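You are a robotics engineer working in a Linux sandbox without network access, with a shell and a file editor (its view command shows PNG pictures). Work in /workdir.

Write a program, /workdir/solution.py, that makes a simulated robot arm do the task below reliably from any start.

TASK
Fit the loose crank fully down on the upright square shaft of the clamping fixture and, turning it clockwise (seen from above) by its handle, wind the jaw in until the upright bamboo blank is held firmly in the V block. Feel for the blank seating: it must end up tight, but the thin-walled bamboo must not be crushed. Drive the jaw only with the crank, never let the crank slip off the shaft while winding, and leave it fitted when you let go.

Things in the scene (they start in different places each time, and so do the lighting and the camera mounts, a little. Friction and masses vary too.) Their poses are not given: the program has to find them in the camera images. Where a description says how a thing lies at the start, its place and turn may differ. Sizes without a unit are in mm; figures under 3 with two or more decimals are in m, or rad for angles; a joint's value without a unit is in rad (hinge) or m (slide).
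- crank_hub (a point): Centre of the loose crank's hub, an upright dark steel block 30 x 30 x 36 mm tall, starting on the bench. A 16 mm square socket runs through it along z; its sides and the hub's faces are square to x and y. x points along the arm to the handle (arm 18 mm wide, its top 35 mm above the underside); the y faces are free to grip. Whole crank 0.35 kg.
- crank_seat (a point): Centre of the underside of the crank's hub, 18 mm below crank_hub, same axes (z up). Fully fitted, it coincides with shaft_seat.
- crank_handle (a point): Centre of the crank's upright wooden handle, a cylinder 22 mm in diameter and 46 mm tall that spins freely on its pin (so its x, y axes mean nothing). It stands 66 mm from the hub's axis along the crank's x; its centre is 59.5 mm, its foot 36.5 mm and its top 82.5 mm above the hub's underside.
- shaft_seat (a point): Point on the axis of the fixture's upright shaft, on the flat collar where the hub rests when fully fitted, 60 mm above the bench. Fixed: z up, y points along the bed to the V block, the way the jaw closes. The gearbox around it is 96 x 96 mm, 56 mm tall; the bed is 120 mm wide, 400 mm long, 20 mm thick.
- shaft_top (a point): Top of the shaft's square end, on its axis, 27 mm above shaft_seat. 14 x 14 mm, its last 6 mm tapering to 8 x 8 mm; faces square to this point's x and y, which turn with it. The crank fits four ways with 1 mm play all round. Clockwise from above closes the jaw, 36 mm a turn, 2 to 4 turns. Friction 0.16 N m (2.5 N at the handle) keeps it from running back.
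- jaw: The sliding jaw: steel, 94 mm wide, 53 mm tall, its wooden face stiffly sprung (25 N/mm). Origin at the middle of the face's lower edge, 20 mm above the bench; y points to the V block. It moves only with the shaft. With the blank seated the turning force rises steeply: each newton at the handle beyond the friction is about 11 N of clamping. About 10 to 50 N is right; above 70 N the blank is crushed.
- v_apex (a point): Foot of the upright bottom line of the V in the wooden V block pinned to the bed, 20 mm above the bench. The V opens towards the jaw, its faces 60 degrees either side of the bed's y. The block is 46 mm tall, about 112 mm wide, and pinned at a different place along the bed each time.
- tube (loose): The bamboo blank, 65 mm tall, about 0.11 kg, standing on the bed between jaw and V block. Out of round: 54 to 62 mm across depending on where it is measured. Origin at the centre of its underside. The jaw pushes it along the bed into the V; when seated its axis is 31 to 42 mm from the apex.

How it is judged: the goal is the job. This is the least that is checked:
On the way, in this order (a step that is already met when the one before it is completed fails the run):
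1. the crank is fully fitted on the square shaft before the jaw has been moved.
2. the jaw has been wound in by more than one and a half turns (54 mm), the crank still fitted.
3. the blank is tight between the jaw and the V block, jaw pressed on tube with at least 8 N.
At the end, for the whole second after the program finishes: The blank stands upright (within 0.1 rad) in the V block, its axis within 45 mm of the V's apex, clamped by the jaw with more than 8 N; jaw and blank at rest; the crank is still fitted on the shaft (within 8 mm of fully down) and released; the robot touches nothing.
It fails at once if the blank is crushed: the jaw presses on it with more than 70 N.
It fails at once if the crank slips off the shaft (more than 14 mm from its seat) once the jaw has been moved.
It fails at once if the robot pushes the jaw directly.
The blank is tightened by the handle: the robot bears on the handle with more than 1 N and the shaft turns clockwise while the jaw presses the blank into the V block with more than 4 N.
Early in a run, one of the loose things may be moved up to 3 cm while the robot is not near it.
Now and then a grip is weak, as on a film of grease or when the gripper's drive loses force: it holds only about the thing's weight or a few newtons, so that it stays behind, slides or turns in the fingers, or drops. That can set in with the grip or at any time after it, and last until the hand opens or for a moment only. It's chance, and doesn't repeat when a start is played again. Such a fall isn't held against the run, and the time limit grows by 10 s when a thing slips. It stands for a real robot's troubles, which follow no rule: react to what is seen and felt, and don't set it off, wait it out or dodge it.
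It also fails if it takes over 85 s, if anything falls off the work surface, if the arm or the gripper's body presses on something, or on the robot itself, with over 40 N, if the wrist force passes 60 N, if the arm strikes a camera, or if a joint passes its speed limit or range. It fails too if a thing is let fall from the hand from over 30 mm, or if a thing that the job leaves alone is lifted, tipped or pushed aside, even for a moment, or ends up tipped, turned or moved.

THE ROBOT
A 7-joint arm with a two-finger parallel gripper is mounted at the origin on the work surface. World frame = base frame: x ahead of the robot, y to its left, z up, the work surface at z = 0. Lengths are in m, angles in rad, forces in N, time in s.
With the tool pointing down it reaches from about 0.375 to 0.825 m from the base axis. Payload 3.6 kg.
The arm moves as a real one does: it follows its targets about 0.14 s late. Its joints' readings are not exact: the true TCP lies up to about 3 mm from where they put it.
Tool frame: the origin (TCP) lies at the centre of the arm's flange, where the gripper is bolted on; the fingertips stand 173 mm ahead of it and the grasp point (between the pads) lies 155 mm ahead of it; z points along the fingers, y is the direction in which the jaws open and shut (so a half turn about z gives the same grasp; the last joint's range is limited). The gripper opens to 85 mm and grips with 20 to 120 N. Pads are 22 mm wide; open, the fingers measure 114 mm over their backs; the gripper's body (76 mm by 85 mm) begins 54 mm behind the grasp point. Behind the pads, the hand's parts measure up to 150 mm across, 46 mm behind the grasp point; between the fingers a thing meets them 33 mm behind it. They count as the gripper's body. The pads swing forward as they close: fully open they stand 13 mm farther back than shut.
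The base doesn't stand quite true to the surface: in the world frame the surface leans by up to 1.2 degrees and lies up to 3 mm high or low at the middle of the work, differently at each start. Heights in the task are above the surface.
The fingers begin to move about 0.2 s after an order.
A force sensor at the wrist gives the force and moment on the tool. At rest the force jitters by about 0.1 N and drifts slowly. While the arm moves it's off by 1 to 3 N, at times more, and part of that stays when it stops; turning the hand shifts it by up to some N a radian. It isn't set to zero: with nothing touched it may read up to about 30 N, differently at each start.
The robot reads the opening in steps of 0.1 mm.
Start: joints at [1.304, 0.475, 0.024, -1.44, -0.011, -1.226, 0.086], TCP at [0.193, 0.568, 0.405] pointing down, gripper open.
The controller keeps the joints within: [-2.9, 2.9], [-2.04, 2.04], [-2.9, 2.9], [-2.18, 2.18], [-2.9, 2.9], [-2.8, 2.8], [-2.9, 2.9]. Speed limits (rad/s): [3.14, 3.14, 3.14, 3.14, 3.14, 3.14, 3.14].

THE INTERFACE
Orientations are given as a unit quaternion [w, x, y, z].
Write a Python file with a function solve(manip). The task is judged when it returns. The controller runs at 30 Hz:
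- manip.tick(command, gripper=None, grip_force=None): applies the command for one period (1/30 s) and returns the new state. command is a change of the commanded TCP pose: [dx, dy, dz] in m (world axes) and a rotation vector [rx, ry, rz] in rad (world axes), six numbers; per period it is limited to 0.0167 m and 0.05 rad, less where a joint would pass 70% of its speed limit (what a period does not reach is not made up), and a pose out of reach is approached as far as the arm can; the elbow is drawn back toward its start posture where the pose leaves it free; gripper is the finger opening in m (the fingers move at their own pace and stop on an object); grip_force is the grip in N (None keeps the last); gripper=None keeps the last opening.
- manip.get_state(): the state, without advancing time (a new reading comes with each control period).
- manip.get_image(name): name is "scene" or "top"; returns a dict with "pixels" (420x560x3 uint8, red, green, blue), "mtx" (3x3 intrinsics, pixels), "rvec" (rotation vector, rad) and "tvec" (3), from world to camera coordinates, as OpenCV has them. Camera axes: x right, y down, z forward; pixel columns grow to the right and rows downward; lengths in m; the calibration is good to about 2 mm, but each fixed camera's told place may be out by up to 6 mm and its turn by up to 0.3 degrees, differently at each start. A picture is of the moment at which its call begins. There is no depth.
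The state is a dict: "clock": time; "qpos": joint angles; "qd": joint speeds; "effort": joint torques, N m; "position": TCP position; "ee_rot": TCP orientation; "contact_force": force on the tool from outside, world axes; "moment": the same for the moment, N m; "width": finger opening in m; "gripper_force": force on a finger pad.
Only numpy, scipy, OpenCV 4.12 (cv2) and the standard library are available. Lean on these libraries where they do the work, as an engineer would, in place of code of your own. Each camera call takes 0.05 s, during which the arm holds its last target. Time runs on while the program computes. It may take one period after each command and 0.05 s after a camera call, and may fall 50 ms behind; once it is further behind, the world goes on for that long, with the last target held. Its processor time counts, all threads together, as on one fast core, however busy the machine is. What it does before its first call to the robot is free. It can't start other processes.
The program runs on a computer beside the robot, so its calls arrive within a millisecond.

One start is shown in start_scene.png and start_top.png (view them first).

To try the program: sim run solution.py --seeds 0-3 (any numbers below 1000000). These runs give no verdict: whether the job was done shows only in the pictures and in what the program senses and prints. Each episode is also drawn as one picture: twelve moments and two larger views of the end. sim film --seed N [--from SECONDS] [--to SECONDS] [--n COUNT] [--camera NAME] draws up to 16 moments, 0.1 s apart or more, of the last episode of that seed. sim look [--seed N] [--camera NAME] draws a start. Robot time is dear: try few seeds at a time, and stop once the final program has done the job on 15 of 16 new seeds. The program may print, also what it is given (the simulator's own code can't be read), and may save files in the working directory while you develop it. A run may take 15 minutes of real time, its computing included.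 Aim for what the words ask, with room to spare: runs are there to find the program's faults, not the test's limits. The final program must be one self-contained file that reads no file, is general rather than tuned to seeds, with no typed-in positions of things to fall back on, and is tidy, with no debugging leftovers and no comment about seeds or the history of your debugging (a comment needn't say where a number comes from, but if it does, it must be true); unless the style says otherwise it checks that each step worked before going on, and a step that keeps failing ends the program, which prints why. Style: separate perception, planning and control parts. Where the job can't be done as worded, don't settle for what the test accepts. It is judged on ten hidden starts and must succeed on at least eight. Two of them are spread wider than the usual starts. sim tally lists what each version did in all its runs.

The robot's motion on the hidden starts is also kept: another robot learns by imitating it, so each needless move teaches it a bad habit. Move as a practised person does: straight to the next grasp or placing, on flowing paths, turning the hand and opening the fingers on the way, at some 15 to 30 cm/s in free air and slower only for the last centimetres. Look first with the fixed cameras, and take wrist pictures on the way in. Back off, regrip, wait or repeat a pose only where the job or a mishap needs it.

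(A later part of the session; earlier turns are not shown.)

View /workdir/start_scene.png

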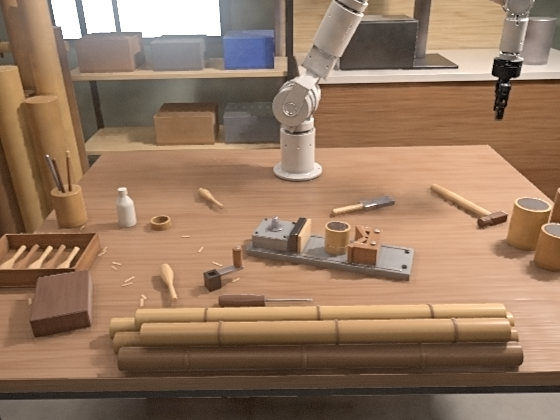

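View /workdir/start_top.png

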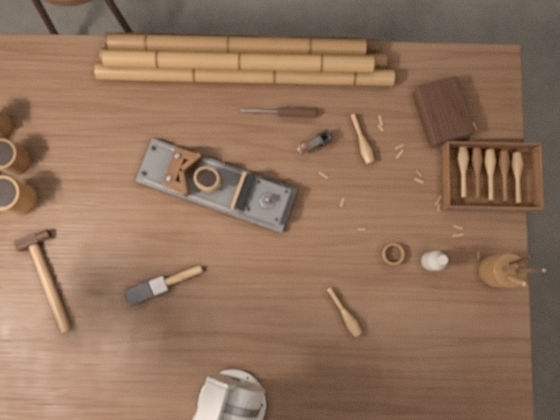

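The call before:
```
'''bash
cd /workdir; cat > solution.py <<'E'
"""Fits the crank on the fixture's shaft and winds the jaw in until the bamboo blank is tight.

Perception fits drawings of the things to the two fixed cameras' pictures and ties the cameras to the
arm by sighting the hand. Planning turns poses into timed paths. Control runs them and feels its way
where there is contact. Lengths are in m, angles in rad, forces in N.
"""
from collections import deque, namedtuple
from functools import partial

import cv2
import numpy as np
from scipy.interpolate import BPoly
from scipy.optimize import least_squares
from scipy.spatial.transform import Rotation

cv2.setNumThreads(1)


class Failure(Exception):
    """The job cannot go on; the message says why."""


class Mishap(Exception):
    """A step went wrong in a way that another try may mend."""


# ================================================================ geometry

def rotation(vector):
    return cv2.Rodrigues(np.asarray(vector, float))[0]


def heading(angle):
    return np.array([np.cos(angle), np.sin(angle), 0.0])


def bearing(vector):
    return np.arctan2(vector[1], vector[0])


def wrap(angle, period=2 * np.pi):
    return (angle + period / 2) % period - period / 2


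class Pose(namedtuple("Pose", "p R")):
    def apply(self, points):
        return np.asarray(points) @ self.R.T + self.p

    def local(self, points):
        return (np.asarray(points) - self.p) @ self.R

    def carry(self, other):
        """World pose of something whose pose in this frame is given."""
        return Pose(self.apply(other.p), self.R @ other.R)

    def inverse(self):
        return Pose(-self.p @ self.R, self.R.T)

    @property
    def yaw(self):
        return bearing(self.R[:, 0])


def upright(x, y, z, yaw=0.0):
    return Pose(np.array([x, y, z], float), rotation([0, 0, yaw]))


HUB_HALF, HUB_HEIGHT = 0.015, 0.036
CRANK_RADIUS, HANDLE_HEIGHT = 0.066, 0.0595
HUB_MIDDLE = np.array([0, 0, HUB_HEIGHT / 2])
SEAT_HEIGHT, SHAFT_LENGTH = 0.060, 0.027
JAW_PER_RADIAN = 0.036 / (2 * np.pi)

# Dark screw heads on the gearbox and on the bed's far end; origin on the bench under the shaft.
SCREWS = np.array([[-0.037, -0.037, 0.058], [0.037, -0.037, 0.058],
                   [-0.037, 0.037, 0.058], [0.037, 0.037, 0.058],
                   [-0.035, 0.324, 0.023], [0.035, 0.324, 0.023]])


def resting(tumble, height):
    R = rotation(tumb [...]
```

```text
0 [0.64 0.81 0.81 0.69 0.82 0.73 0.66 0.66] [-0.0042 -0.0123  0.0978] [-1.6  0.4  0.8] [-1.6 -1.3 -1.2]
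1 [0.69 0.73 0.73 0.82 0.73 0.8  0.64 0.63] [-0.0072 -0.0087 -0.0349] [0.8 2.1 2.5] [-0.6 -1.1 -2.5]
2 [0.66 0.76 0.76 0.61 0.76 0.71 0.74 0.74] [-0.0067 -0.0102  0.0337] [-1.3  0.2  0. ] [-2.  -0.7 -2.4]
3 [0.74 0.8  0.8  0.63 0.78 0.7  0.72 0.72] [ 0.0015 -0.0082 -0.0498] [-1.6  1.6 21.8] [-2.2 -0.7 -0.9]
4 [0.71 0.75 0.75 0.67 0.77 0.7  0.69 0.69] [-0.0038 -0.0088  0.0216] [ 0.5 -0.2  0.6] [-0.4 -0.7 -1. ]
5 [0.75 0.68 0.68 0.72 0.68] None None None
6 [0.78 0.81 0.8  0.77 0.8  0.8  0.74 0.74] [ 0.003  -0.0107  0.0261] [ 3.9  1.5 27.4] [-3.6 -0.9 -2.4]
7 [0.74 0.78 0.78 0.73 0.78 0.69 0.68 0.59] [-0.0001 -0.0091  0.0397] [0.3 0.2 1.3] [-0.9 -0.7 -1.3]
8 [0.68 0.81 0.81 0.66 0.8  0.66 0.65 0.65] [ 0.001  -0.0079 -0.2549] [-1.2  2.3  9.1] [-2.2 -0.5  0.6]
9 [0.79 0.82 0.82 0.69 0.76 0.65 0.72 0.72] [ 0.0023 -0.0095  0.0188] [ 2.5 -2.  25.9] [-1.5 -0.  -1.6]
10 [0.71 0.76 0.76 0.72 0.71 0.77 0.78 0.78] [-0.0081 -0.0107  0.0218] [ 4.3  0.1 26. ] [-2.6 -0.9 -2.4]
11 [0.71 0.76 0.76 0.74 0.74 0.75 0.72 0.72] [-0.0037 -0.0048  0.0678] [-2.5 -1.   2.1] [ 4.5  0.2 -0.1]
12 [0.71 0.8  0.8  0.72 0.78 0.76 0.67 0.67] [-0.0051 -0.0083  0.0229] [0.5 0.5 0.4] [-1.8 -0.4 -0.4]
13 [0.75 0.76 0.76 0.72 0.78 0.68 0.72 0.72] [-0.0017 -0.0115  0.049 ] [-4.6  0.7 -1.5] [ 1.1  0.4 -0.1]
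```

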